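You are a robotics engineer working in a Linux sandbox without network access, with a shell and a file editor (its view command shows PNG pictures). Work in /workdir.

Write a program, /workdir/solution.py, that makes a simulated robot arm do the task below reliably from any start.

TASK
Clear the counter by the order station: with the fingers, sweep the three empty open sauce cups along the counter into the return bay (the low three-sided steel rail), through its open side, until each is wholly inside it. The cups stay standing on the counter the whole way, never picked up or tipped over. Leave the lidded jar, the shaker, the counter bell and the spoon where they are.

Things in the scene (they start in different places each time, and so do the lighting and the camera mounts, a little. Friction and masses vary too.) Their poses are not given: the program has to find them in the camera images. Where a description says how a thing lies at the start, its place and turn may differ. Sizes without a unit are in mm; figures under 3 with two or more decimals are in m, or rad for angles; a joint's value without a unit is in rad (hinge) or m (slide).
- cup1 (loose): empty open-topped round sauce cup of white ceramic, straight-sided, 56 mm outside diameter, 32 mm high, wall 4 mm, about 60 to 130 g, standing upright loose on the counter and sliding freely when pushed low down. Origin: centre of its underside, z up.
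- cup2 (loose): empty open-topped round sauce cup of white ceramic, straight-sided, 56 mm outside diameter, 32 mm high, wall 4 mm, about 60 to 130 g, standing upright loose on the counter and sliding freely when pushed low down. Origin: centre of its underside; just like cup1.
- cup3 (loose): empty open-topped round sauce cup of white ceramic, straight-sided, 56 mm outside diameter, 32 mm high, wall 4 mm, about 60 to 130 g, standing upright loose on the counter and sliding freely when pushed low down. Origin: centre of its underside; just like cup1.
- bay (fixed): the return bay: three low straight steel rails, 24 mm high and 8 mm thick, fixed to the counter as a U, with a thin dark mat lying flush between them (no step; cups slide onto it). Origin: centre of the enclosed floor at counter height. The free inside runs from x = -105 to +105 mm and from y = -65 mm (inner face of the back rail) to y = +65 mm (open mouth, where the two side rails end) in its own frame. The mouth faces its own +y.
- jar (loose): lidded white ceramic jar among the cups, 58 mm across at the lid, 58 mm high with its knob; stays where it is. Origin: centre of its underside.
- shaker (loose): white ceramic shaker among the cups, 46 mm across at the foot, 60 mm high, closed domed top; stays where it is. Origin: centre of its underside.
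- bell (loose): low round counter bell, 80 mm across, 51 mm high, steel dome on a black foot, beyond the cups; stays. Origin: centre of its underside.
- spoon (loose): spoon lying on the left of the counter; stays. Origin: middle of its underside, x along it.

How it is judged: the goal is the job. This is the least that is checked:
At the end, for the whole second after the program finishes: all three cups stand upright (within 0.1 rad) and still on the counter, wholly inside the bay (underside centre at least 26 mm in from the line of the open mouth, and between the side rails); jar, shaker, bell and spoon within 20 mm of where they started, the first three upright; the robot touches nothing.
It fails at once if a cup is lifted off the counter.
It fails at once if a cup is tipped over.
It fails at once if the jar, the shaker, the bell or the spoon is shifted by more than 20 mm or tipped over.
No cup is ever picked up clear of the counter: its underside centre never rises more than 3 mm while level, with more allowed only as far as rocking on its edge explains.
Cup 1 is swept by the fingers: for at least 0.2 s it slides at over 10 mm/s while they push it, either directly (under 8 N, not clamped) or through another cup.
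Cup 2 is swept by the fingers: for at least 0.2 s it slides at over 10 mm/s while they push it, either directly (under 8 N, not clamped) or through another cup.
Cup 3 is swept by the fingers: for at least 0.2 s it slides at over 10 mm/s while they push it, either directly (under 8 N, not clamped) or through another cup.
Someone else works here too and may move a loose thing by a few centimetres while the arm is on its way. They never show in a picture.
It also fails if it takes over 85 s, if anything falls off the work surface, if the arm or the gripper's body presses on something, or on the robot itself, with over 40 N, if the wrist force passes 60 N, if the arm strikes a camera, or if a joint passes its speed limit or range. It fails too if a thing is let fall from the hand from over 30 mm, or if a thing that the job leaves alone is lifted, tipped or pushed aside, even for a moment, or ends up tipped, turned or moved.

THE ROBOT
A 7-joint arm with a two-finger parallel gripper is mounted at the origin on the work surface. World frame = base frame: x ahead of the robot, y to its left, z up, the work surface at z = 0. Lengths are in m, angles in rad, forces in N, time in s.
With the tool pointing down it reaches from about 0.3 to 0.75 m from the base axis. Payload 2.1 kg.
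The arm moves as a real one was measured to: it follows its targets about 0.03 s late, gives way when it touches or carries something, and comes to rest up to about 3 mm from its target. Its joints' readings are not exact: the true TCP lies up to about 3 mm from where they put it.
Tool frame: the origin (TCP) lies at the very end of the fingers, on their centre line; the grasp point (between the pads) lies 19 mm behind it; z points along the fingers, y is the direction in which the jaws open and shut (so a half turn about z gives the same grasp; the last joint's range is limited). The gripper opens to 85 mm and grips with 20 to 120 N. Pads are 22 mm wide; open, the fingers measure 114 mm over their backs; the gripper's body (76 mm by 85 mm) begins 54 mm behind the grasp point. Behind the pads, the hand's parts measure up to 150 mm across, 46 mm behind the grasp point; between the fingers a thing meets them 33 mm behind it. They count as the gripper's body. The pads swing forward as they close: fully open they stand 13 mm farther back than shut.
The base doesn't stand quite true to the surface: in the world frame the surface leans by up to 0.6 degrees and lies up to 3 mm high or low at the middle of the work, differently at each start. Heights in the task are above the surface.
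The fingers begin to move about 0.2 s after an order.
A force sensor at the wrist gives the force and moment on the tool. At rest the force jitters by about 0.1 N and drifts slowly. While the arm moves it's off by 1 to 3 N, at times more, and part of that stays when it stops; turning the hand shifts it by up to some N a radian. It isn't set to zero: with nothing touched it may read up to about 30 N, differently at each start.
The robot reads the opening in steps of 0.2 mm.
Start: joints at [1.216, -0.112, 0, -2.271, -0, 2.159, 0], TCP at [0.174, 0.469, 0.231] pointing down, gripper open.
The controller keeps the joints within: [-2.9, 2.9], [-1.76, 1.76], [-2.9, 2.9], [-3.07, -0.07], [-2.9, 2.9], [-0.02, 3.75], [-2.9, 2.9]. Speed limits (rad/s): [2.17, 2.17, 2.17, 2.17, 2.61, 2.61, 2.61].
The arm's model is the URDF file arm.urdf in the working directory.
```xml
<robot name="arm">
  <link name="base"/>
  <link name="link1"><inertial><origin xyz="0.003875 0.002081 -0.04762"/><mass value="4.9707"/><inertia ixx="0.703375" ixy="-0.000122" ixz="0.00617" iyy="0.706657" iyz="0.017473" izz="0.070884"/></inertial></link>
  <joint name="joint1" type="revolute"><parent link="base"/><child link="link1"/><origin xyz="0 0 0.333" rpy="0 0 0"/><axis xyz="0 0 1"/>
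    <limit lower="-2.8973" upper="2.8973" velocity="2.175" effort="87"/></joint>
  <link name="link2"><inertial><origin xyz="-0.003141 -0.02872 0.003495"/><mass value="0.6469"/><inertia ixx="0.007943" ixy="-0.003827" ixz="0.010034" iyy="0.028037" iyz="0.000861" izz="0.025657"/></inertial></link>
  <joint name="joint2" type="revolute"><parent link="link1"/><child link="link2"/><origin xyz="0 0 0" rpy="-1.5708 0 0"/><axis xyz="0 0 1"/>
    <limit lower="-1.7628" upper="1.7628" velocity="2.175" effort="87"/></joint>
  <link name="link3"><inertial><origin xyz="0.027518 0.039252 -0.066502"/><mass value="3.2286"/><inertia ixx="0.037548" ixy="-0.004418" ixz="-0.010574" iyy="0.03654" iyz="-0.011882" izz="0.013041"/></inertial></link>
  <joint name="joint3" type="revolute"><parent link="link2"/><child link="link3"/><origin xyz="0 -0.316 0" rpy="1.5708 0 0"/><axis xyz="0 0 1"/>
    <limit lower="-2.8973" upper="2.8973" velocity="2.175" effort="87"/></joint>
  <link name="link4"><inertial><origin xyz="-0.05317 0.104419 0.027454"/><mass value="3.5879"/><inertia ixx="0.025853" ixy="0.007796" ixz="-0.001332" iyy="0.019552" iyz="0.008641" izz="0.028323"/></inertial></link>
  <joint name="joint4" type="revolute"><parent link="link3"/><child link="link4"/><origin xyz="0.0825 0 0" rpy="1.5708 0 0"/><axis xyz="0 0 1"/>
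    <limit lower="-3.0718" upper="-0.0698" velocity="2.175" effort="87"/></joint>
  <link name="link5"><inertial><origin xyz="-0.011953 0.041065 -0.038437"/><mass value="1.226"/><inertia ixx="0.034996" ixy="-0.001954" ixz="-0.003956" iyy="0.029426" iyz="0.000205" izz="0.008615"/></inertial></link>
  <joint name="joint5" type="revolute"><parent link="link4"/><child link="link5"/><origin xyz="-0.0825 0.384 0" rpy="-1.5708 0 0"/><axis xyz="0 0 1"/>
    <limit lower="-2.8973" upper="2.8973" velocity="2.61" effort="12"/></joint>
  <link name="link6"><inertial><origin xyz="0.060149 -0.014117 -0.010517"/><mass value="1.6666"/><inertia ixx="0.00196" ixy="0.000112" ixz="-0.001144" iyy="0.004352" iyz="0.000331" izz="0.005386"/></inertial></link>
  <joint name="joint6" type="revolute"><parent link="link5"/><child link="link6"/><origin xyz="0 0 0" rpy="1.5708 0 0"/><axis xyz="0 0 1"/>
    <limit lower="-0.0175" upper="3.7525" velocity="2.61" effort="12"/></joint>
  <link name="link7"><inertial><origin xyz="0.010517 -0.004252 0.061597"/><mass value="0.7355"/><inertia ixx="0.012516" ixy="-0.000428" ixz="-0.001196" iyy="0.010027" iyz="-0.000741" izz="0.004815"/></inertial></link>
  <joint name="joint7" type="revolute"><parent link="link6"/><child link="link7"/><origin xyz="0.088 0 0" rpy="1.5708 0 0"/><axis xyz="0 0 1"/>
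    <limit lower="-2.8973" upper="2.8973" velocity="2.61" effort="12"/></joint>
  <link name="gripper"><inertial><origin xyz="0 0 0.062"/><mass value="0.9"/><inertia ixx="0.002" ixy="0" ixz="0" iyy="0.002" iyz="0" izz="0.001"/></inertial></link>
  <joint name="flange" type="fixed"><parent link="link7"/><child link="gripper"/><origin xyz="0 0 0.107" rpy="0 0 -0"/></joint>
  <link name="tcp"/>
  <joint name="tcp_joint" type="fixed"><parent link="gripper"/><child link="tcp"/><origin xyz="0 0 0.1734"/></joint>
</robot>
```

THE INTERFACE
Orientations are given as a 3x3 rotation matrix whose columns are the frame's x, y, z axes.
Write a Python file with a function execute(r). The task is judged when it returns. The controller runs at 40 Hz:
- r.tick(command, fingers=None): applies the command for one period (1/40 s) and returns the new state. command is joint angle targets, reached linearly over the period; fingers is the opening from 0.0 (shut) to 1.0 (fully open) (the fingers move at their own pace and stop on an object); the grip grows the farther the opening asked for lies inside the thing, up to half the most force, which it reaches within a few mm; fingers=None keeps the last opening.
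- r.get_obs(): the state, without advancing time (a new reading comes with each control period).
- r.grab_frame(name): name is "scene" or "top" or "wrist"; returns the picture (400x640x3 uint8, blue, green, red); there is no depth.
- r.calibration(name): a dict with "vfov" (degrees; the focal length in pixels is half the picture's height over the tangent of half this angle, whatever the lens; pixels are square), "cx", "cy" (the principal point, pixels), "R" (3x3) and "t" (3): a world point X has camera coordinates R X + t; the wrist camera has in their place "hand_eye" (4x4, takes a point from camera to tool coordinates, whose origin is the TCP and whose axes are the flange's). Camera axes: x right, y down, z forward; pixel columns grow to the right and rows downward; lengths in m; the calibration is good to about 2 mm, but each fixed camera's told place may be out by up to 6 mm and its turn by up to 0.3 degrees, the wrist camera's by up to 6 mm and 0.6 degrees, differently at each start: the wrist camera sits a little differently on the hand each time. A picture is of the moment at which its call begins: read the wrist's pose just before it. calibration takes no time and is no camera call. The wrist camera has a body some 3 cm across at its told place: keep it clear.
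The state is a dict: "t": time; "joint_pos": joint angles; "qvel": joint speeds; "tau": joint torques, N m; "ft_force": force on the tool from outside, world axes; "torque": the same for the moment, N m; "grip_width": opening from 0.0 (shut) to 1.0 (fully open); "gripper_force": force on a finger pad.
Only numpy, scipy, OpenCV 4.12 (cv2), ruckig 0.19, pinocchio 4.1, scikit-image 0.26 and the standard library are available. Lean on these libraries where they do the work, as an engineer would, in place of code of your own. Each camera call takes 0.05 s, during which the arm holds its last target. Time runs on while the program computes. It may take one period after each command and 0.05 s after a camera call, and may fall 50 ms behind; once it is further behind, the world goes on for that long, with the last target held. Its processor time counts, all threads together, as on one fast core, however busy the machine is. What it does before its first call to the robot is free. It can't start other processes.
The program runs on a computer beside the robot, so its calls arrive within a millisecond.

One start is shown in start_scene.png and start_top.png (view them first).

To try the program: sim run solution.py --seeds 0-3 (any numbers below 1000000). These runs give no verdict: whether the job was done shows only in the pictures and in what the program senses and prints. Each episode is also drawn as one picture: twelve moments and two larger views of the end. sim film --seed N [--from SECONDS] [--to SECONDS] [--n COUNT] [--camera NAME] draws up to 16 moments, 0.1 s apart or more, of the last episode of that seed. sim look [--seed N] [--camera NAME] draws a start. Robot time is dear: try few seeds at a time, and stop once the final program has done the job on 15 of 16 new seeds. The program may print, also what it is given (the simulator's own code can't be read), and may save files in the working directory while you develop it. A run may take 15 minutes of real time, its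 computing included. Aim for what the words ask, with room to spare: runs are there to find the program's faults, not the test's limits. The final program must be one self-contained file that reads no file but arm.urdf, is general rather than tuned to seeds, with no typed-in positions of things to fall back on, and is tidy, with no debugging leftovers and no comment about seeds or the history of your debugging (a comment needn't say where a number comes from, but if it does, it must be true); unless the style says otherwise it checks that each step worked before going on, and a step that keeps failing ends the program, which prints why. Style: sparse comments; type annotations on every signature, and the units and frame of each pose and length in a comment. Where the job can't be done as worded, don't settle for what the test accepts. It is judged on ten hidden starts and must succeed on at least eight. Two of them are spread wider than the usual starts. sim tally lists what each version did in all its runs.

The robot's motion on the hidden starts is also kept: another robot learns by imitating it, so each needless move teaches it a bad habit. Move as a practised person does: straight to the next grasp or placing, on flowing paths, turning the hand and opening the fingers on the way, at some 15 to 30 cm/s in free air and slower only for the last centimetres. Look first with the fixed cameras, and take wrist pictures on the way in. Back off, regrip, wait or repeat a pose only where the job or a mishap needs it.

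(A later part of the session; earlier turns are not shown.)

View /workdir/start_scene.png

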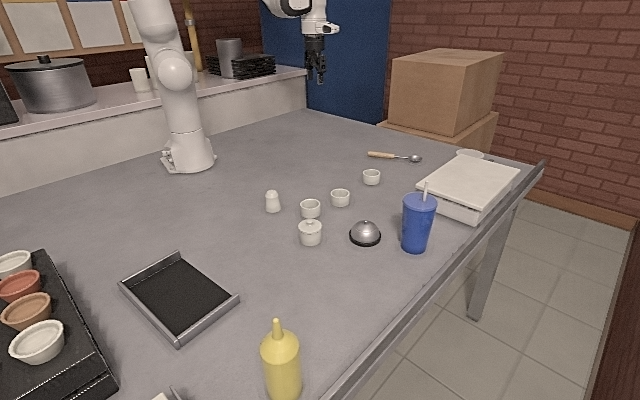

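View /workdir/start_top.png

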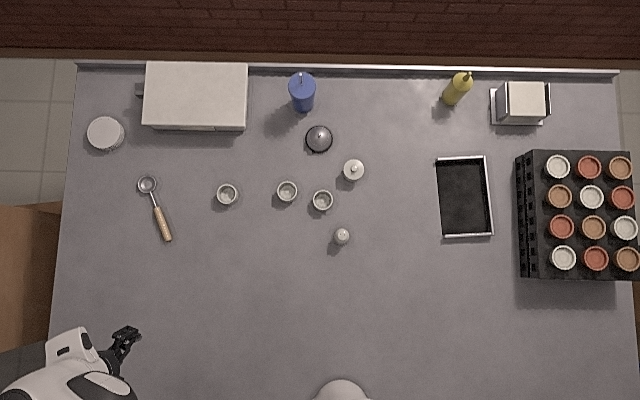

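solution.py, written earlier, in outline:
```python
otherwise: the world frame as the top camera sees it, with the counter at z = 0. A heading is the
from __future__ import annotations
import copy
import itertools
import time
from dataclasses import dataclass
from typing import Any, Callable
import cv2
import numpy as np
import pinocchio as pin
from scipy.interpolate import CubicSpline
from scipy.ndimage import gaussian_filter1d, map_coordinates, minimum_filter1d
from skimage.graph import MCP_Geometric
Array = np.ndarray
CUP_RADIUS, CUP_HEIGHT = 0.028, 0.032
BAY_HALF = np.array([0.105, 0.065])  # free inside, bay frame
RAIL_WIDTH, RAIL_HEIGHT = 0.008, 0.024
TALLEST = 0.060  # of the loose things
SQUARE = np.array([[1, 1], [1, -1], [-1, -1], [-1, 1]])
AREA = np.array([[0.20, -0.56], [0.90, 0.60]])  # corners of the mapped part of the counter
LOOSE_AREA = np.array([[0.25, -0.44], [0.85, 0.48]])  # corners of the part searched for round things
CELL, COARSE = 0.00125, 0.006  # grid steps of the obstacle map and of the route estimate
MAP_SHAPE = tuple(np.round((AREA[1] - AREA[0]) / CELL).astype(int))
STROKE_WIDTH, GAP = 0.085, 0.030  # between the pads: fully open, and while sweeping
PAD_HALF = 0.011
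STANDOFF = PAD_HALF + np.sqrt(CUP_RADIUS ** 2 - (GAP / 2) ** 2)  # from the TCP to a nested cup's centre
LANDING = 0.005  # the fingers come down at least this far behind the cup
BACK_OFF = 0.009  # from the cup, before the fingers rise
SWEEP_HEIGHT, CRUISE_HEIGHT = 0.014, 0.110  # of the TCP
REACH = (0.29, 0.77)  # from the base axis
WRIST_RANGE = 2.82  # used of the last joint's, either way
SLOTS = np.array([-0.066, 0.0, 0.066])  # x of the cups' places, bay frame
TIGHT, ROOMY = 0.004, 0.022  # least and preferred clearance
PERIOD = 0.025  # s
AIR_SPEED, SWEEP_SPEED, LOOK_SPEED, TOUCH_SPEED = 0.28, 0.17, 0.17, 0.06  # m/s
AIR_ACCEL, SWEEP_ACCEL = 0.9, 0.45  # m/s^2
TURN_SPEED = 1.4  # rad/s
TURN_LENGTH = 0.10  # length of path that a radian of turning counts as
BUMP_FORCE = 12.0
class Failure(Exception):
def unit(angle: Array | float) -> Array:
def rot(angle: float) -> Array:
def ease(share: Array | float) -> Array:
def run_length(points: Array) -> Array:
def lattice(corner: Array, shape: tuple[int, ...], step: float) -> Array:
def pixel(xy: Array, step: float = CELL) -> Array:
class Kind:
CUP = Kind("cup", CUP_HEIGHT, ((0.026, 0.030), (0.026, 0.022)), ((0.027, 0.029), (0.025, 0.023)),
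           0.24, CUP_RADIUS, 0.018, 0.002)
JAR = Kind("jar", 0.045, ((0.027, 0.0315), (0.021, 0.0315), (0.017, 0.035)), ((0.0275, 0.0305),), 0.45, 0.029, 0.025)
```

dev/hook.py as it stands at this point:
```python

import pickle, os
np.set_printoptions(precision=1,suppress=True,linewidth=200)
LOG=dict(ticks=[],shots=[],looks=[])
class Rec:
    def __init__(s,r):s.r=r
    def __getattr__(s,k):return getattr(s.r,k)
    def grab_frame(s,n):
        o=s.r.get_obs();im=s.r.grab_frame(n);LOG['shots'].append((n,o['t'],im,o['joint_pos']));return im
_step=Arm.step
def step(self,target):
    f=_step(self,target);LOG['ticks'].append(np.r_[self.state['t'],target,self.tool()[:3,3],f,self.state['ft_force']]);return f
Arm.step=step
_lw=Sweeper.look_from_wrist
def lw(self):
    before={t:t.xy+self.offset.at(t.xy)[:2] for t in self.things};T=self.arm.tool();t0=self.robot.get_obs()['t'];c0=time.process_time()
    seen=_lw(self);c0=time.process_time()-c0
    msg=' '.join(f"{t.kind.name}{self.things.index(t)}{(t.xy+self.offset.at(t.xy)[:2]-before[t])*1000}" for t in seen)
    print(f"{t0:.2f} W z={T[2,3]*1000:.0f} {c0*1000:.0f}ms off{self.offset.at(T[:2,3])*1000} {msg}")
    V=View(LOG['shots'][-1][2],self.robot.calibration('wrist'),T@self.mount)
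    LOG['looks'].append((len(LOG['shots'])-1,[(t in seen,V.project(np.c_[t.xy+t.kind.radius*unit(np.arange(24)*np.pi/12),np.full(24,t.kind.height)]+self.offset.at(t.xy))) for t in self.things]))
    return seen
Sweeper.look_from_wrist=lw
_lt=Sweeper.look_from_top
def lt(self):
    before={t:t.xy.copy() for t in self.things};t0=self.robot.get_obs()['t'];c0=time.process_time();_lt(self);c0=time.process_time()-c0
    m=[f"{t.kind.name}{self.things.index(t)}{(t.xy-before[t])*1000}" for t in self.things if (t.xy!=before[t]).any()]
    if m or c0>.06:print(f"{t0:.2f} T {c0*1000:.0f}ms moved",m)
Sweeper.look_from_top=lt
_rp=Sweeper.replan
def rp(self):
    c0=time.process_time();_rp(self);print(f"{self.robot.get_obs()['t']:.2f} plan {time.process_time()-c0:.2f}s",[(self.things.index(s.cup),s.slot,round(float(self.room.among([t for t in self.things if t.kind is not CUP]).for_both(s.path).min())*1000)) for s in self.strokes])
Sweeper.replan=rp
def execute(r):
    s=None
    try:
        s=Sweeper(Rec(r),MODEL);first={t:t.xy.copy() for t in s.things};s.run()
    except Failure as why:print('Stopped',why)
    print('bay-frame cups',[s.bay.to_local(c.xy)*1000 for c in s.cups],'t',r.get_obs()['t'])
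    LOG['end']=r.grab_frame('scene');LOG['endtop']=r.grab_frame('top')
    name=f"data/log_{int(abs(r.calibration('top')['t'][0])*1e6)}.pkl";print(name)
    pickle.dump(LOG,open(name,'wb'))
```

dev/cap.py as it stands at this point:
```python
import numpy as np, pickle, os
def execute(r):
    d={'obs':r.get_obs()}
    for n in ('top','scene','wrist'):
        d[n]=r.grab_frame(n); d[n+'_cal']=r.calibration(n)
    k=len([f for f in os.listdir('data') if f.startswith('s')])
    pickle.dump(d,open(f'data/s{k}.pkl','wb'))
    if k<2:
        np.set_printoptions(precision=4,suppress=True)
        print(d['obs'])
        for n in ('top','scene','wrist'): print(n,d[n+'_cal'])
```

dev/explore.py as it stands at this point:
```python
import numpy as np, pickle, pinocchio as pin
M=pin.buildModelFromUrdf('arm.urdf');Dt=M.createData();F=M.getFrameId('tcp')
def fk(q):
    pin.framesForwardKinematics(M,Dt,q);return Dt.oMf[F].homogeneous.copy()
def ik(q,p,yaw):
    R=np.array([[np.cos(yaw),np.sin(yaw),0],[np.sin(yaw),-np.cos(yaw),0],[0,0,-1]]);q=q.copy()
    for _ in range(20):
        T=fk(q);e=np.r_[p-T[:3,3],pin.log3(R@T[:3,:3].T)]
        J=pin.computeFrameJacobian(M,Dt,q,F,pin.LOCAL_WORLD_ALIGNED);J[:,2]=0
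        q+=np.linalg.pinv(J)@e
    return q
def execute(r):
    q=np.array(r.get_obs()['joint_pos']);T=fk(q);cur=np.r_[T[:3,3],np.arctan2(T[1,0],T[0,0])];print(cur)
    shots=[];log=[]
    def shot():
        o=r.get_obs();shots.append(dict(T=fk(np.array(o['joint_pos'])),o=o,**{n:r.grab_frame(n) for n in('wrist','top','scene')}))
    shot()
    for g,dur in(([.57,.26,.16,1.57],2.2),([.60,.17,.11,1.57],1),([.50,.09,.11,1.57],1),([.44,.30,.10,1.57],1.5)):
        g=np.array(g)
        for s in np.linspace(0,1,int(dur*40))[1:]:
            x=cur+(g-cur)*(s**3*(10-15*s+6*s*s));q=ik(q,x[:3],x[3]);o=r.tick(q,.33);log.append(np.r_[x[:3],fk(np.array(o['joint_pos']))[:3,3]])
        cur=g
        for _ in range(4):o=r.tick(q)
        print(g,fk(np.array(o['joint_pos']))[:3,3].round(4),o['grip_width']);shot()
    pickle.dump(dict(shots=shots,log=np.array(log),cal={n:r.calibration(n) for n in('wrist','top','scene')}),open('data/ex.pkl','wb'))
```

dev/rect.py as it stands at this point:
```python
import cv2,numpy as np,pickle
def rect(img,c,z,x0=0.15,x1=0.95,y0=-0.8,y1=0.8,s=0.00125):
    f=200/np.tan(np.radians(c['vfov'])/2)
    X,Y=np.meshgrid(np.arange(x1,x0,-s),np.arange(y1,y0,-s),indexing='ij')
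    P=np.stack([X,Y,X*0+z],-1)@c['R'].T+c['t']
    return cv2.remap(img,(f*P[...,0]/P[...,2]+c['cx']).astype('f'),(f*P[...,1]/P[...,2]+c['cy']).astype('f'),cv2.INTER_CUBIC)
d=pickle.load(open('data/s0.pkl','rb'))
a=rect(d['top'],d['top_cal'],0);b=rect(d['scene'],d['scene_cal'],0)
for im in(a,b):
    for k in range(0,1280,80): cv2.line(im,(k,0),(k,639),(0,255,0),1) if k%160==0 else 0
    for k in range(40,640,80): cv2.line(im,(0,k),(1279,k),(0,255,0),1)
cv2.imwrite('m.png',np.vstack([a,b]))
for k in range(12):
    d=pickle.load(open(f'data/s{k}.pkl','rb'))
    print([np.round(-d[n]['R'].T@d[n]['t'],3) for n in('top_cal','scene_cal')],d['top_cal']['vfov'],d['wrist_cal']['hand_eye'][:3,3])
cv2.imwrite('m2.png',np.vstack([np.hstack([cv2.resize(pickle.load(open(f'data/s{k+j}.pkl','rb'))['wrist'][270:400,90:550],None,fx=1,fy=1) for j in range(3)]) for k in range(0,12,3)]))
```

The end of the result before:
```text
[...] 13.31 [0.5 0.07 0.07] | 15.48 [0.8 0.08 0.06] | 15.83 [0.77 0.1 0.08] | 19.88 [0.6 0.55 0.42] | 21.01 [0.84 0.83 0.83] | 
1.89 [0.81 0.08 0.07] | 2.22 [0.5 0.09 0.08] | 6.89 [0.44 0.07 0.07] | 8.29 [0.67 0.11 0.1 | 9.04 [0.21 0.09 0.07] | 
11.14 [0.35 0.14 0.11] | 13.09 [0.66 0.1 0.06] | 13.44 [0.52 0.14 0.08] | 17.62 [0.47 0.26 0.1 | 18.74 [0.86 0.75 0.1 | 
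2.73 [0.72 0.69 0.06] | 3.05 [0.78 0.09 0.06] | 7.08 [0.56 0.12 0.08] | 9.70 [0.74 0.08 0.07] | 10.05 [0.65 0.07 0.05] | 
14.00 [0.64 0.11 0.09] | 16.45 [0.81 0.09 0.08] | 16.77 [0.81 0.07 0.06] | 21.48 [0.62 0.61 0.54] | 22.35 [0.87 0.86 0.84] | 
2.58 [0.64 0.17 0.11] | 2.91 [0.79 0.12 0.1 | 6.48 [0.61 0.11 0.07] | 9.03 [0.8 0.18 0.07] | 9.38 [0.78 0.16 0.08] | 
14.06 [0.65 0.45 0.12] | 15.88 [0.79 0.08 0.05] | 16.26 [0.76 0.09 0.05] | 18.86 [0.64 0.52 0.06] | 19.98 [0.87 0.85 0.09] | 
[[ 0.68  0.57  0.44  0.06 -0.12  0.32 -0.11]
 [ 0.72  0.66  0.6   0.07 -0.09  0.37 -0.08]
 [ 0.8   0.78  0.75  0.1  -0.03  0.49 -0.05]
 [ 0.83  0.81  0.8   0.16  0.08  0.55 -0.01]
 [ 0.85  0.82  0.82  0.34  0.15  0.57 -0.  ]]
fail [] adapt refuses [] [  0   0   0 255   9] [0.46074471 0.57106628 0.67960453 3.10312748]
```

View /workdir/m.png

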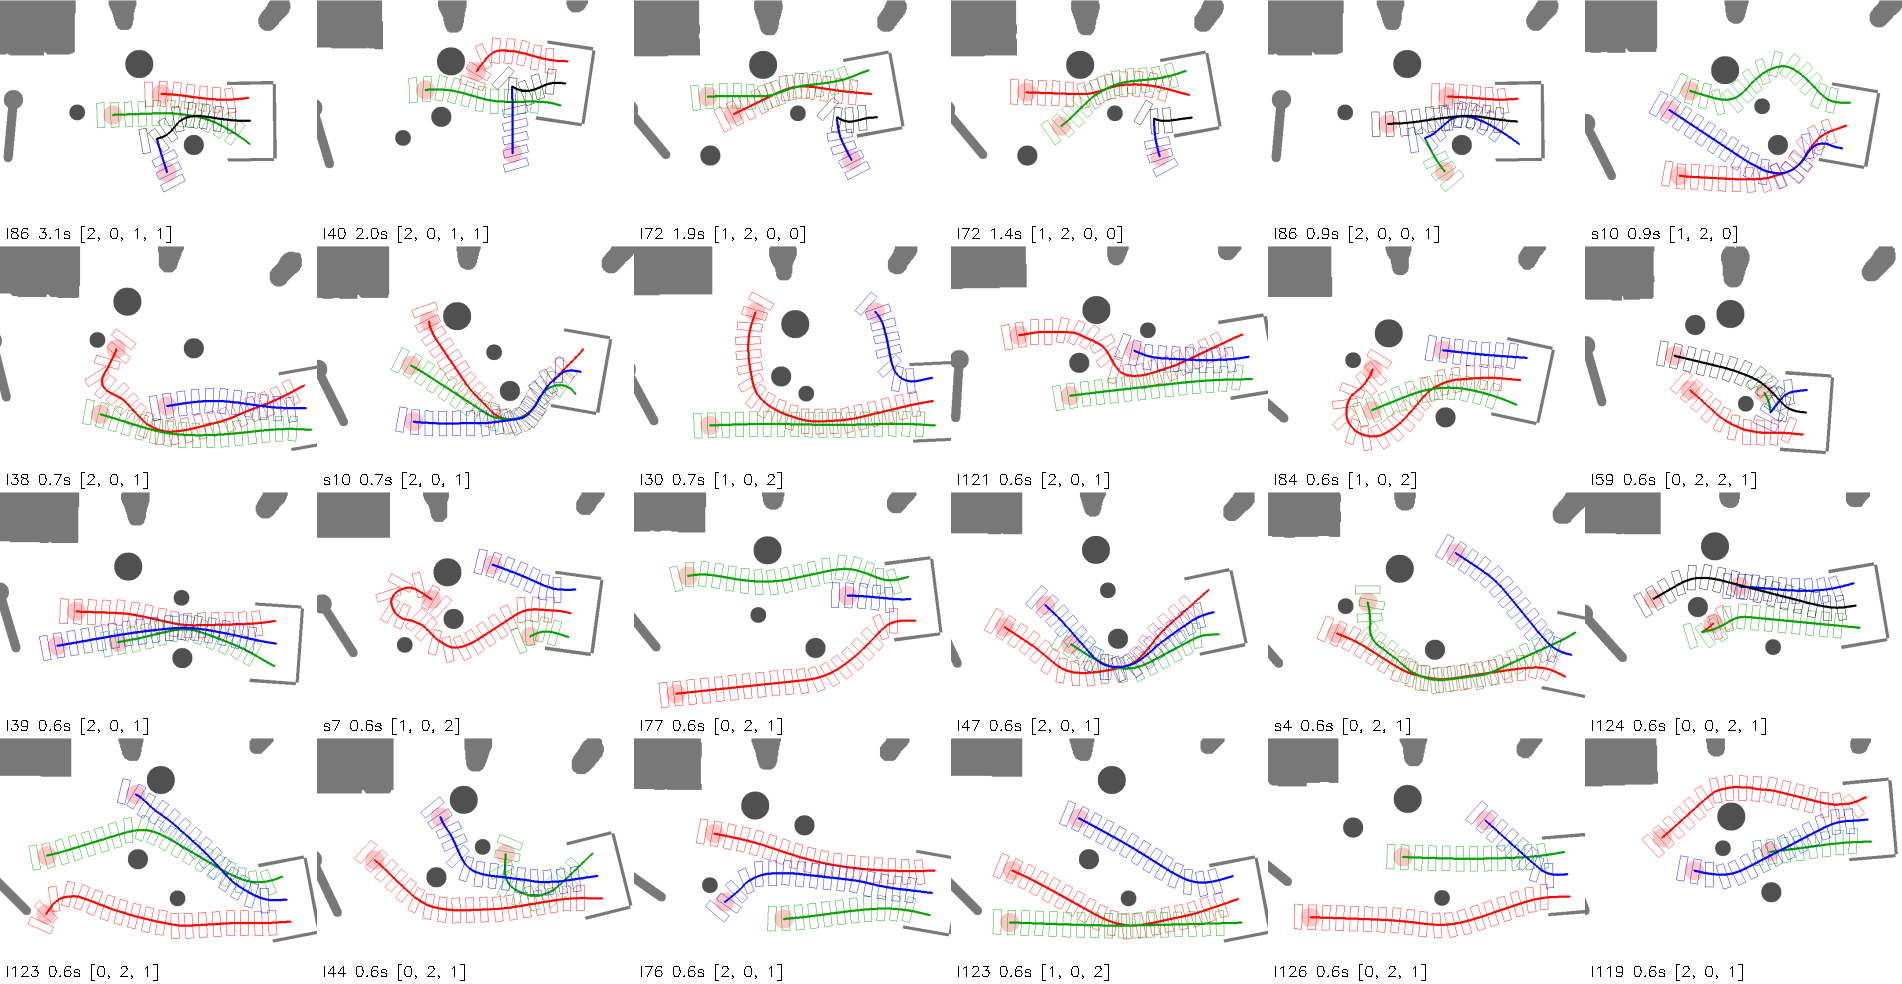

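```bash
cd /workdir; python3 - <<'E'
s=open('dev/hook.py').read()
s=s.replace("    LOG['end']=","""    v=s.top_view();o=[]
    for t,p in first.items():
        if t.kind is not CUP:
            xy,sc=match(v,t.kind,p+[[-.03],[.03]],[])[0];o.append(f"{t.kind.name} {np.linalg.norm(refine(v,t.kind,xy)[:2]-p)*1000:.1f}mm" if sc>t.kind.least else t.kind.name+' hidden')
    print('left-alone shift:',o)
    LOG['end']=""")
open('dev/hook.py','w').write(s)
E
cat solution.py dev/hook.py > dev/dbg.py; for s in 163 10 116 195; do sim run dev/dbg.py --seeds $s; done
```

```text
seed 163: ran (28.86 s, 1.08 s of it while the program computed)
  peaks (forces smoothed over 0.04 s; joint_speed as a share of its limit): {'wrist_N': 2.16, 'joint_speed': 0.76}
  printed:
    1.18 plan 2.43s [(4, 2, 15), (3, 0, 14), (2, 1, 15), (2, 1, 36)]
    3.36 W z=87 40ms off[-0.  -4.5 -5. ] cup3[ 0.4 -4.8] cup4[-0.4 -4.4]
    3.68 W z=43 18ms off[-0.  -4.5 -5.9] cup4[-0.3 -0.2]
    7.38 W z=9 16ms off[ 0.  -4.  -4.6] cup4[-0.3 -0.8]
    9.61 W z=85 27ms off[ 0.  -4.4 -5.6] cup3[-1.6  0.8]
    9.98 W z=41 18ms off[ 0.  -4.4 -5.9] cup3[-0.4  0.1]
    13.68 W z=9 27ms off[ 0.1 -3.9 -5. ] cup3[-0.8  0.3]
    17.58 W z=85 19ms off[-2.4 -2.7 -4.7] cup2[-3.3  1.6]
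    18.01 W z=42 17ms off[-2.4 -2.7 -4.7] cup2[-0.1 -0.7]
    20.06 W z=9 31ms off[-2.  -3.  -4.6] cup2[ 0.2 -0.3]
    23.66 W z=85 25ms off[-1.6 -3.2 -5. ] cup2[-1.2 -0.1]
    24.16 W z=42 36ms off[-1.6 -3.3 -5.1] cup2[-0.1 -0.1]
    26.36 W z=9 68ms off[-2.1 -2.9 -4.6] cup2[-0.3  0.3] cup3[ 2.8 -2.1] cup4[ 2.4 -0.8]
    27.36 W z=105 61ms off[-2.1 -2.9 -4.6] cup2[1.  0.1] cup3[0.3 0.9] cup4[0.4 0.4]
    All three cups are in the bay.
    bay-frame cups [array([0.6, 4.3]), array([-62.8,   1.2]), array([65.4,  2.4])] t 27.4083
    left-alone shift: ['bell 0.0mm', 'jar 0.0mm', 'shaker 0.0mm']
    data/log_85301.pkl
seed 163 drawn, picture: /workdir/pics/film_19_163.png
1 run
seed 10: ran (26.94 s, 0.29 s of it while the program computed)
  peaks (forces smoothed over 0.04 s; joint_speed as a share of its limit): {'wrist_N': 2.16, 'joint_speed': 0.6}
  printed:
    0.39 plan 1.02s [(3, 1, 10), (2, 0, 7), (4, 2, 7)]
    2.29 W z=90 38ms off[ 5.2 -3.  -0.8] cup3[ 5.4 -2.7] cup4[ 5.2 -3.6]
    2.64 W z=45 24ms off[ 5.2 -3.1 -1.3] cup3[-0.2  0.1]
    8.44 W z=13 22ms off[ 4.3 -2.7 -1.7] cup3[-1.6  1.1]
    10.94 W z=89 31ms off[ 4.4 -2.4 -1.4] cup2[-1.2  0.8]
    11.32 W z=46 29ms off[ 4.4 -2.4 -1.7] cup2[ 0.2 -0.7]
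    16.39 W z=12 29ms off[ 3.8 -2.3 -1.8] cup2[-0.7  2. ] cup3[ 1.6 -0.7]
    18.84 W z=88 29ms off[ 5.  -3.  -1.8] cup4[0.2 1. ]
    19.22 W z=45 25ms off[ 5.1 -3.1 -2. ] cup4[-0.2  0. ]
    24.44 W z=12 40ms off[ 4.  -2.6 -1.7] cup3[-0.6  0.6] cup4[-1.2  0.4]
    25.44 W z=108 60ms off[ 4.  -2.6 -2. ] cup2[0.2 1.2] cup3[1.  0.2] cup4[0.5 0.9]
    All three cups are in the bay.
    bay-frame cups [array([-69.1,   6.1]), array([-0.4,  5.2]), array([66.6,  6.6])] t 25.4917
    left-alone shift: ['bell 0.0mm', 'jar 0.0mm', 'shaker 0.4mm']
    data/log_128896.pkl
seed 10 drawn, picture: /workdir/pics/film_20_10.png
1 run
seed 116: ran (19.98 s, 0.36 s of it while the program computed)
  peaks (forces smoothed over 0.04 s; joint_speed as a share of its limit): {'wrist_N': 2.12, 'joint_speed': 0.59}
  printed:
    0.46 plan 0.55s [(2, 2, 9), (3, 0, 16), (4, 1, 19)]
    2.56 W z=89 24ms off[  3.2 -10.1  -4.1] cup2[  3.4 -10.9]
    2.91 W z=42 23ms off[  3.2 -10.1  -5. ] cup2[-0.3  1. ]
    7.18 W z=9 13ms off[ 3.  -9.3 -4.1] cup2[-1.4 -0.2]
    8.66 W z=86 17ms off[ 1.8 -9.  -4.7] cup3[-2.1  0.9]
    9.01 W z=42 23ms off[ 1.8 -9.  -5.2] cup3[ 1.4 -0.7]
    10.91 W z=9 16ms off[ 1.4 -8.5 -4.4] cup3[-2.   0.9]
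    13.26 W z=83 25ms off[ 2.8 -8.9 -4.8] cup4[-0.1  2.3]
    13.63 W z=41 14ms off[ 2.8 -8.9 -4.9] cup4[ 0.1 -0.8]
    17.48 W z=10 48ms off[ 1.5 -8.7 -4. ] cup2[ 0.5 -2.1] cup3[-1.   0.7] cup4[-2.  0.]
    18.48 W z=106 46ms off[ 1.6 -8.7 -4. ] cup2[0.7 0.9] cup3[ 0.6 -0.1] cup4[0.1 0.3]
    All three cups are in the bay.
    bay-frame cups [array([64.2, -7. ]), array([-65.1,  -1. ]), array([-0.5,  5.9])] t 18.5333
    left-alone shift: ['bell 0.0mm', 'jar hidden', 'shaker 0.0mm']
    data/log_118897.pkl
seed 116 drawn, picture: /workdir/pics/film_21_116.png
1 run
seed 195: ran (24.29 s, 0.37 s of it while the program computed)
  peaks (forces smoothed over 0.04 s; joint_speed as a share of its limit): {'wrist_N': 2.2, 'joint_speed': 0.56}; upsets: ['cup1 was moved 17 mm at 5.6 s']
  printed:
    0.47 plan 0.59s [(3, 0, 13), (2, 2, 13), (4, 1, 39)]
    2.27 W z=91 25ms off[ 1.   2.  -2.9] cup2[0.7 1.9] cup3[1.3 2.1]
    2.62 W z=44 26ms off[ 1.   2.  -3.8] cup2[ 0.9 -0.3] cup3[-0.5 -0.4]
    8.19 W z=11 20ms off[ 0.7  1.5 -4.7] cup3[-0.8  1.9]
    8.24 T 42ms moved ['cup4[-16.6  -1.8]']
    11.14 W z=86 32ms off[ 1.   1.9 -3.4] cup2[-2.3  1.9]
    11.52 W z=44 20ms off[ 1.   1.9 -3.5] cup2[ 0.  -1.4]
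    16.82 W z=9 16ms off[ 0.6  1.5 -4.3] cup2[-0.8  2. ]
    16.92 plan 0.14s [(4, 1, 41)]
    18.59 W z=88 22ms off[-0.1  2.3 -3.7] cup4[-1.2  1. ]
    18.97 W z=45 17ms off[ 0.   2.3 -3.8] cup4[ 0.2 -1.1]
    21.79 W z=9 54ms off[-0.7  2.5 -3.6] cup2[ 0.7 -1.8] cup3[ 0.  -1.2] cup4[-0.8  1.6]
    22.79 W z=106 70ms off[-0.6  2.5 -3.4] cup2[0.6 1.8] cup3[0.8 1.2] cup4[0.5 1. ]
    All three cups are in the bay.
    bay-frame cups [array([64. ,  3.6]), array([-64.4,   6. ]), array([-1.6,  5.1])] t 22.8417
    left-alone shift: ['bell 0.4mm', 'jar 0.0mm', 'shaker 0.4mm']
    data/log_106787.pkl
seed 195 drawn, picture: /workdir/pics/film_22_195.png
1 run
```

```bash
cd /workdir; cat > dev/t9.py <<'E'
import sys,pickle;sys.path[:0]=['.']
from solution import *
np.set_printoptions(precision=1,suppress=True,linewidth=200)
def mk(img,c):
    T=np.eye(4);T[:3,:3]=c['R'];T[:3,3]=c['t'];return View(img,c,np.linalg.inv(T))
def loc(w,t,th,r):
    xy,sc=match(w,t.kind,t.xy+[[-r],[r]],[o for o in th if o is not t],step=.0013)[0];return refine(w,t.kind,xy)[:2],sc
for k in range(12):
    d=pickle.load(open(f'data/s{k}.pkl','rb'));th=find_things(mk(d['top'],d['top_cal']));w=mk(d['scene'],d['scene_cal'])
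    print(*[f"{t.kind.name[0]}{(p-t.xy)*1000}{sc:.2f}" for t in th if t.kind in(CUP,JAR) for p,sc in[loc(w,t,th,.06)]])
e=pickle.load(open('data/ex.pkl','rb'));th=find_things(mk(e['shots'][0]['top'],e['cal']['top']))
for s in e['shots']:
    w=mk(s['scene'],e['cal']['scene']);print(*[f"{t.kind.name[0]}{(p-t.xy)*1000}{sc:.2f}" for t in th if t.kind in(CUP,JAR) for p,sc in[loc(w,t,th,.06)]])
E
python3 dev/t9.py
cat > dev/touch.py <<'E'

def execute(r):
    s=Sweeper(r,MODEL);s.replan();st=s.strokes[0];p=st.path[0]
    a=approach(s.room_for(st.cup),s.hand(),st.cup,p);k=np.flatnonzero(a[:,2]>.024)[-1];a=a[:k]
    def look():s.look_from_wrist();return True
    s.follow(a,np.full(len(a),.2),np.full(len(a),.8),{int(np.flatnonzero(a[:,2]>h)[-1]):look for h in(.088,.046)})
    t=s.arm.target.copy()
    for _ in range(8):s.arm.step(t)
    s.look_from_wrist();f0=np.array(s.arm.state['ft_force'])
    while s.arm.state['ft_force'][2]-f0[2]<3 and t[2]>-.02:t=t-[0,0,.0004,0];s.arm.step(t)
    print('touch z',s.arm.tool()[2,3]*1000,'estimated',s.offset.at(t[:2])[2]*1000)
E
cat solution.py dev/touch.py > dev/dbg2.py; sim run dev/dbg2.py --seeds 1; sim run dev/dbg2.py --seeds 116
```

```text
j[ 12.7 -14.7]0.54 c[ 10.6 -10.6]0.71 c[  8.9 -11. ]0.32 c[ 11.5 -11. ]0.50
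j[-9.1  6.9]0.58 c[-13.2  12. ]0.42 c[-17.9  13.7]0.06 c[-10.6  11.2]0.45
j[ 2.3 -3.8]0.56 c[ 4.5 -2.8]0.79 c[-0.2 -1.1]0.63 c[-1.1 -1. ]0.48
j[11.4 -8.4]0.28 c[ 9.4 -2.3]0.61 c[ 5.1 -6.2]0.25 c[ 4.6 -1.5]0.72
j[-3.4 -1. ]0.71 c[-11.4   5.5]0.64 c[-9.3  4.2]0.75 c[-5.8  1.1]0.81
j[-6.8  7.7]0.28 c[ 8.3 56.7]0.04 c[-3.7  4.6]0.77 c[-12.3   8.9]0.22
j[-3.6  0.3]0.63 c[-10.6   4.6]0.39 c[-12.8   7.6]0.34 c[-7.2  5.4]0.23
j[0.5 5.1]0.54 c[-0.6  4.2]0.61 c[-3.2  8.5]0.57 c[-1.   4.2]0.75
j[ 17.8 -11.2]0.43 c[12.8 -3.7]0.67 c[13.6 -6.3]0.50 c[12.3 -2. ]0.71
j[-7.2 -3.2]0.71 c[-8.4 -1.5]0.81 c[-10.2   0.7]0.44 c[-10.7  -0.1]0.51
j[4.  2.5]0.72 c[-45.8  41.8]0.07 c[1.1 8.6]0.28 c[2.4 7.2]0.72
j[ 12.3 -14. ]0.80 c[  8.9 -11.5]0.72 c[  8.5 -11.9]0.65 c[  9.3 -11.1]0.72
j[-9.1  6.9]0.56 c[-13.2  12. ]0.42 c[-17.9  13.7]0.07 c[-10.6  11.2]0.45
j[-9.1  6.9]0.45 c[-13.2  12. ]0.41 c[-18.   13.7]0.13 c[-10.3  11.2]0.18
j[-9.1  6.9]0.46 c[-13.2  12. ]0.40 c[-18.   13.7]0.14 c[-10.3  11.2]0.47
j[-9.  7.]0.37 c[-12.8  12.4]0.40 c[17.5 50.9]0.04 c[-10.6  11.2]0.45
j[-48.8  49.7]0.09 c[49.9 31.8]0.07 c[-18.   13.7]0.16 c[-10.3  11.2]0.36
seed 1: ran (6.18 s, 0.18 s of it while the program computed)
  peaks (forces smoothed over 0.04 s; joint_speed as a share of its limit): {'wrist_N': 4.7, 'joint_speed': 0.24}
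  printed:
    touch z 0.0016649121230005726 estimated -3.797748083689431
seed 1 drawn, picture: /workdir/pics/film_23_1.png
1 run
seed 116: ran (6.32 s, 0.17 s of it while the program computed)
  peaks (forces smoothed over 0.04 s; joint_speed as a share of its limit): {'wrist_N': 3.96, 'joint_speed': 0.29}
  printed:
    touch z 3.002470350576991 estimated -5.673343656964582
seed 116 drawn, picture: /workdir/pics/film_24_116.png
1 run
```

```bash
cd /workdir; python3 - <<'E'
s=open('dev/touch.py').read()
a=s.index("    while s.arm");
s=s[:a]+'''    o=[];z=s.arm.tool();im=r.grab_frame('wrist')
    while s.arm.state['ft_force'][2]-f0[2]<9 and t[2]>-.02:t=t-[0,0,.0004,0];s.arm.step(t);o.append((t[2]*1000,s.arm.tool()[2,3]*1000,s.arm.state['ft_force'][2]-f0[2]))
    np.set_printoptions(precision=1,suppress=True,linewidth=200);print(np.array(o)[-40::2].T)
    print('estimated',s.offset.at(t[:2])[2]*1000,'mount',(s.mount-r.calibration('wrist')['hand_eye'])[:3,3]*1000,s.arm.state['grip_width']*85)
    import pickle;pickle.dump((im,z,r.grab_frame('wrist'),s.arm.tool(),s.mount,r.grab_frame('scene'),FIRST[0]),open('data/touch.pkl','wb'))
FIRST=[]
_f=fit_wrist_mount
def fit_wrist_mount(i,c):FIRST.append(i);return _f(i,c)
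'''
open('dev/touch.py','w').write(s)
E
cat solution.py dev/touch.py > dev/dbg2.py; sim run dev/dbg2.py --seeds 116
cat > dev/t10.py <<'E'
import sys,pickle;sys.path[:0]=['.']
from solution import *
im,z,im2,z2,mount,sc,first=pickle.load(open('data/touch.pkl','rb'));cal=pickle.load(open('data/s0.pkl','rb'))['wrist_cal']
def draw(im,y,z):
    v=View(im,cal,mount);b=cv2.resize(cv2.convertScaleAbs(im,alpha=1.5),None,fx=3,fy=3,interpolation=cv2.INTER_CUBIC)
    for s in(1,-1):
        P=v.project(np.array([[-.011,y*s,z],[.011,y*s,z],[.011,y*s,z-.0375],[-.011,y*s,z-.0375],[-.011,y*s,z],[-.011,(y+.0075)*s,z],[-.011,(y+.0075)*s,z-.0375]]))
        cv2.polylines(b,[np.round(P*3+1).astype(np.int32)],False,(0,255,0),1)
    return b
cv2.imwrite('m.png',np.vstack([draw(first,.0425,-.013)[750:],draw(im2,.015,-.001)[250:]]))
E
python3 dev/t10.py
```

View /workdir/m.png

```text
seed 116: ran (6.88 s, 0.31 s of it while the program computed)
  peaks (forces smoothed over 0.04 s; joint_speed as a share of its limit): {'wrist_N': 9.65, 'joint_speed': 0.29}
  printed:
    [[13.8 13.  12.2 11.4 10.6  9.8  9.   8.2  7.4  6.6  5.8  5.   4.2  3.4  2.6  1.8  1.   0.2 -0.6 -1.4]
     [14.3 13.6 12.8 12.  11.1 10.3  9.5  8.7  7.9  7.1  6.3  5.5  4.7  3.9  3.1  3.1  3.   2.9  2.9  2.8]
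     [ 0.1  0.   0.   0.2  0.4  0.3  0.1  0.3  0.   0.3  0.1  0.  -0.   0.1  0.1  0.6  3.6  5.4  6.9  8.4]]
    estimated -4.994536471724487 mount [ 4.5 -4.1  2.6] 30.080444964871194
seed 116 drawn, picture: /workdir/pics/film_25_116.png
1 run
```

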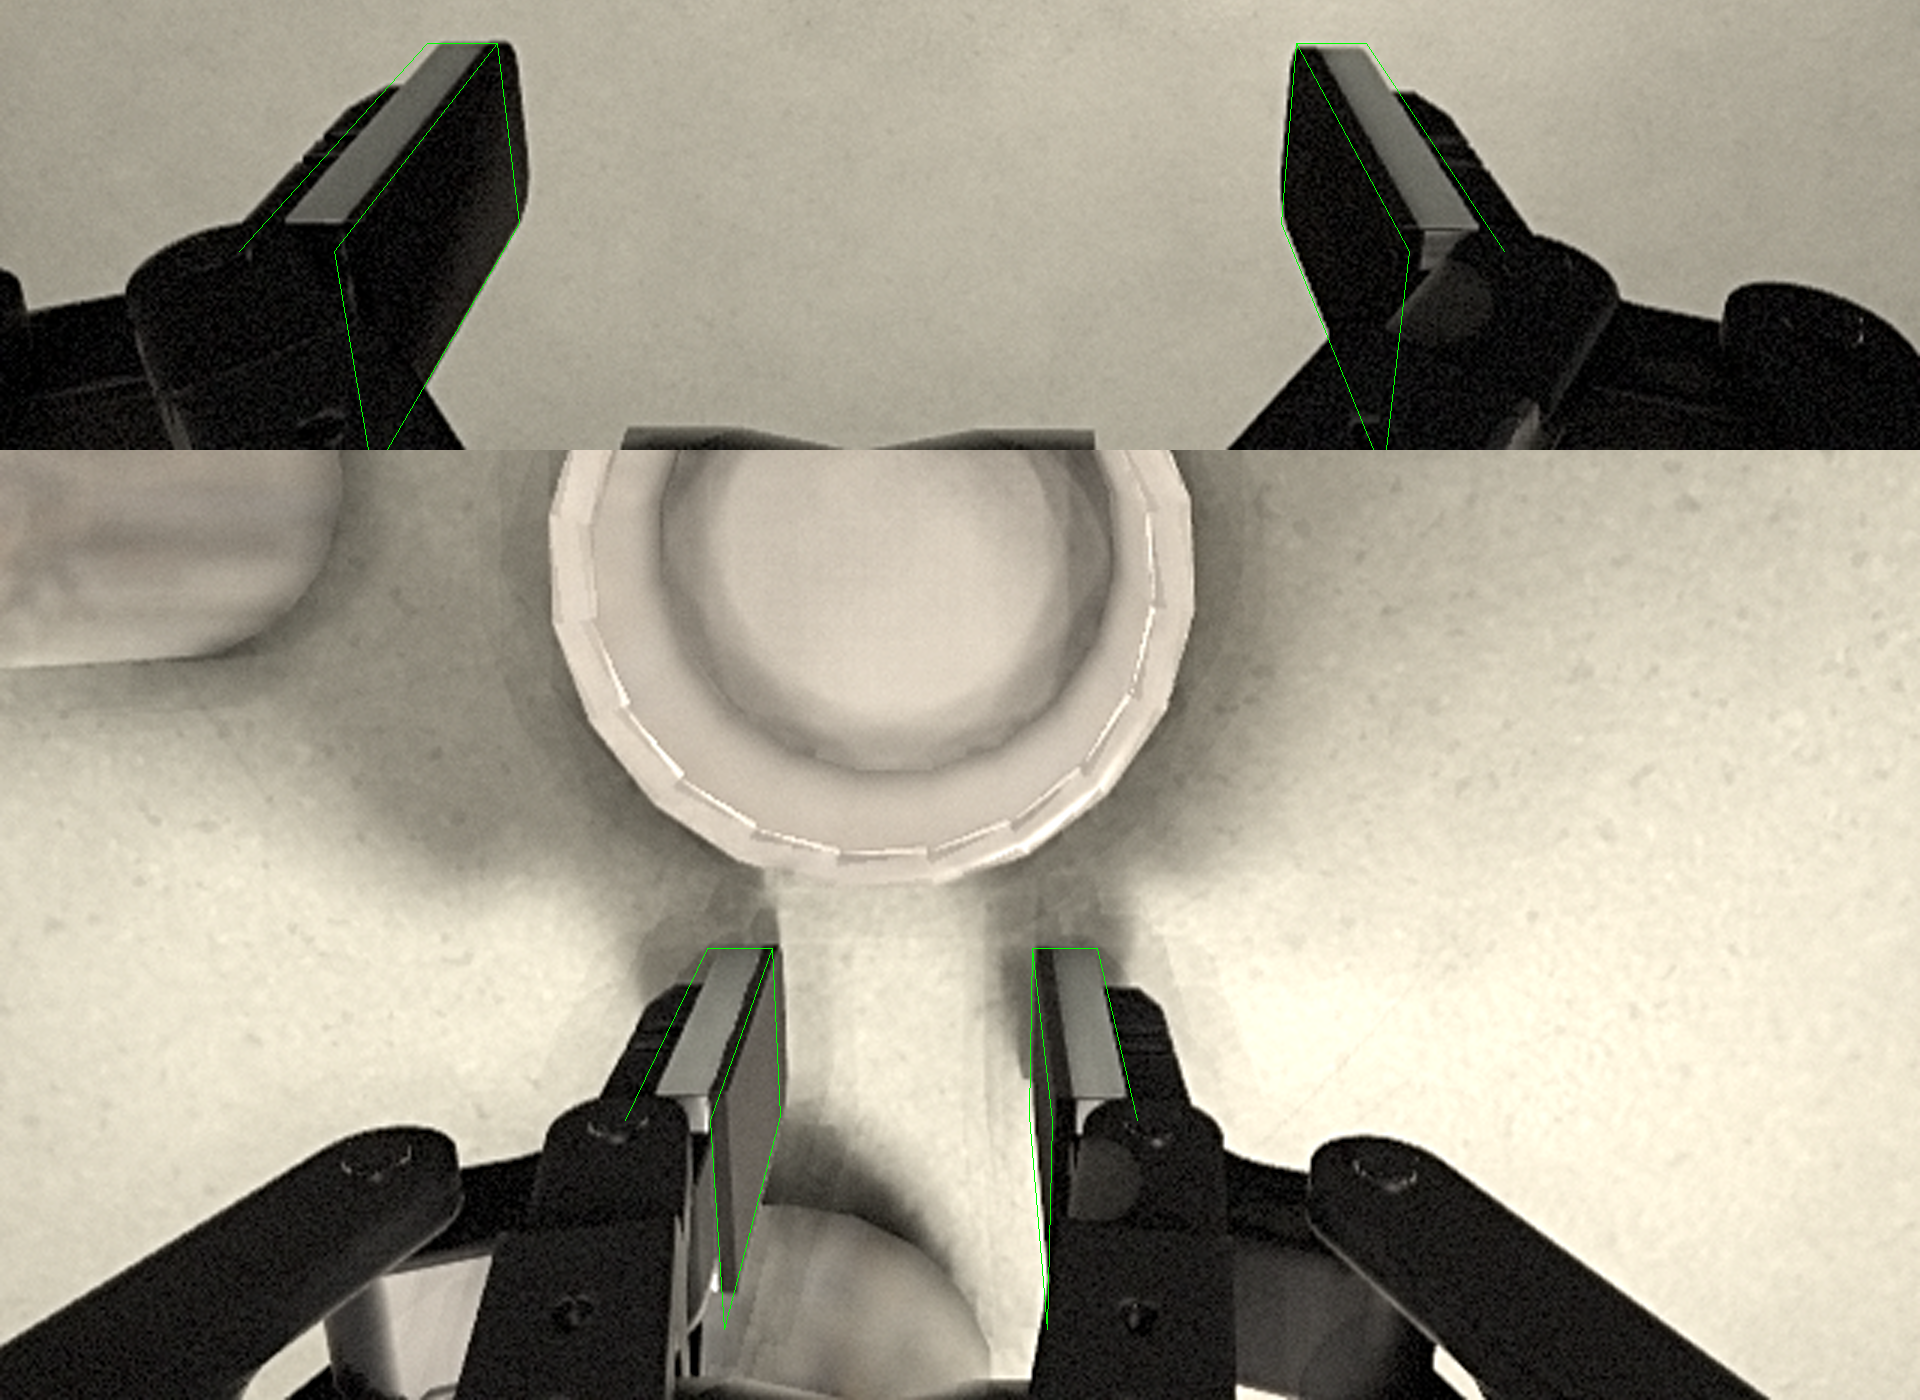

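```bash
cd /workdir; cat > dev/t11.py <<'E'
import sys,pickle,glob;sys.path[:0]=['.']
from solution import *
from scipy.optimize import least_squares
from scipy.spatial.transform import Rotation as Ro
np.set_printoptions(precision=2,suppress=True,linewidth=200)
im,z,im2,z2,mount,sc,first=pickle.load(open('data/touch.pkl','rb'));cal=pickle.load(open('data/s0.pkl','rb'))['wrist_cal']
def edges(v,P,N,r=.002):
    d=np.linspace(-r,r,41);L=v.sample(P[:,None]+d[:,None]*N[:,None]);g=np.gradient(gaussian_filter1d(np.exp(L),1.5,axis=1),axis=1);return d[np.nan_to_num(g).argmax(1)]
for I,T in((im,z),(im2,z2)):
    v=View(I,cal,T@mount);c=(T@[-.05,0,0,1])[:2];p=refine(v,CUP,match(v,CUP,c+[[-.03],[.03]],[],1,.0008)[0][0],True);print('tcp z',T[2,3]*1000,'gauged',p[2]*1000)
    n=np.c_[unit(np.arange(72)*np.pi/36),np.zeros(72)];C=p+[0,0,.032]
    print(' outer',np.median(28-1000*edges(v,C+.028*n,-n,.0015)),'inner',np.median(24+1000*edges(v,C+.024*n,n,.0015)))
firsts=[first]+[pickle.load(open(f'data/s{k}.pkl','rb'))['wrist'] for k in range(12)]
x,y,zz=.011,.0425,-.013
lines=(((-x,y+.002,zz),(-x,y+.005,zz),(-.8,0,.6)),((-.007,y,zz),(.007,y,zz),(0,-1,0)),((x,y,zz-.004),(x,y,zz-.016),(0,-1,0)),((-x,y+.0068,zz-.002),(-x,y+.0068,zz-.007),(0,1,0)))
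for I in firsts:
    m=fit_wrist_mount(I,cal);v=View(I,cal,m)
    print((m-cal['hand_eye'])[:3,3]*1000,np.array([[np.median(edges(v,np.linspace(a,b,8)*(1,s,1),np.tile(np.multiply(n,(1,s,1)),(8,1)))) for s in(1,-1)] for a,b,n in lines]).ravel()*1000)
E
python3 dev/t11.py
```

```text
tcp z 21.053473698052883 gauged -5.999999999999998
 outer 28.45 inner 24.675
tcp z 2.8200489288917607 gauged -5.000000000000001
 outer 28.262500000000003 inner 24.487499999999997
[ 4.5 -4.1  2.6] [ 0.2 -0.4  1.8  0.5  0.  -0.4 -0.6  0. ]
[-2.2 -4.5  2.9] [-1.7  -1.4   0.6   0.3   0.35 -0.1  -1.   -0.4 ]
[-2.9  1.5  2.9] [ 0.8  -1.75  0.1   0.3   0.3   0.   -1.   -0.65]
[ 2.3  1.5 -1.8] [ 0.2 -0.4 -0.3  0.5 -1.6 -0.2  1.7  0.2]
[-0.8 -0.4  4.4] [-0.3  -0.3   0.6   0.2  -0.4  -1.    0.4   0.55]
[-4.4  0.4  0.3] [-1.6  -1.85  0.25  0.1  -0.1   0.1  -0.65 -0.6 ]
[ 0.8 -0.4 -4.2] [-0.7  -1.65  0.   -0.05  0.3  -0.3  -0.8  -0.3 ]
[0.1 1.5 5.2] [-1.9  -1.8  -0.05  0.2   0.15  0.05 -0.5  -0.85]
[ 0.1 -1.9  2.6] [-1.8  -1.7   0.1   0.3   0.2   0.   -0.6  -0.75]
[-1.4 -2.6  1.8] [-1.8   0.1   0.2  -0.2   0.    0.1  -0.7  -0.55]
[0.1 1.9 2.2] [-1.9  -1.9   0.2  -0.1   0.    0.   -0.8  -0.45]
[-3.3 -4.1 -1.6] [-1.8  -1.8   0.1   0.25  0.2   0.   -0.6  -0.7 ]
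[-4.8  1.5 -1.2] [-1.8  -1.9  -0.05  0.15 -0.25  0.35 -0.4  -0.75]
```

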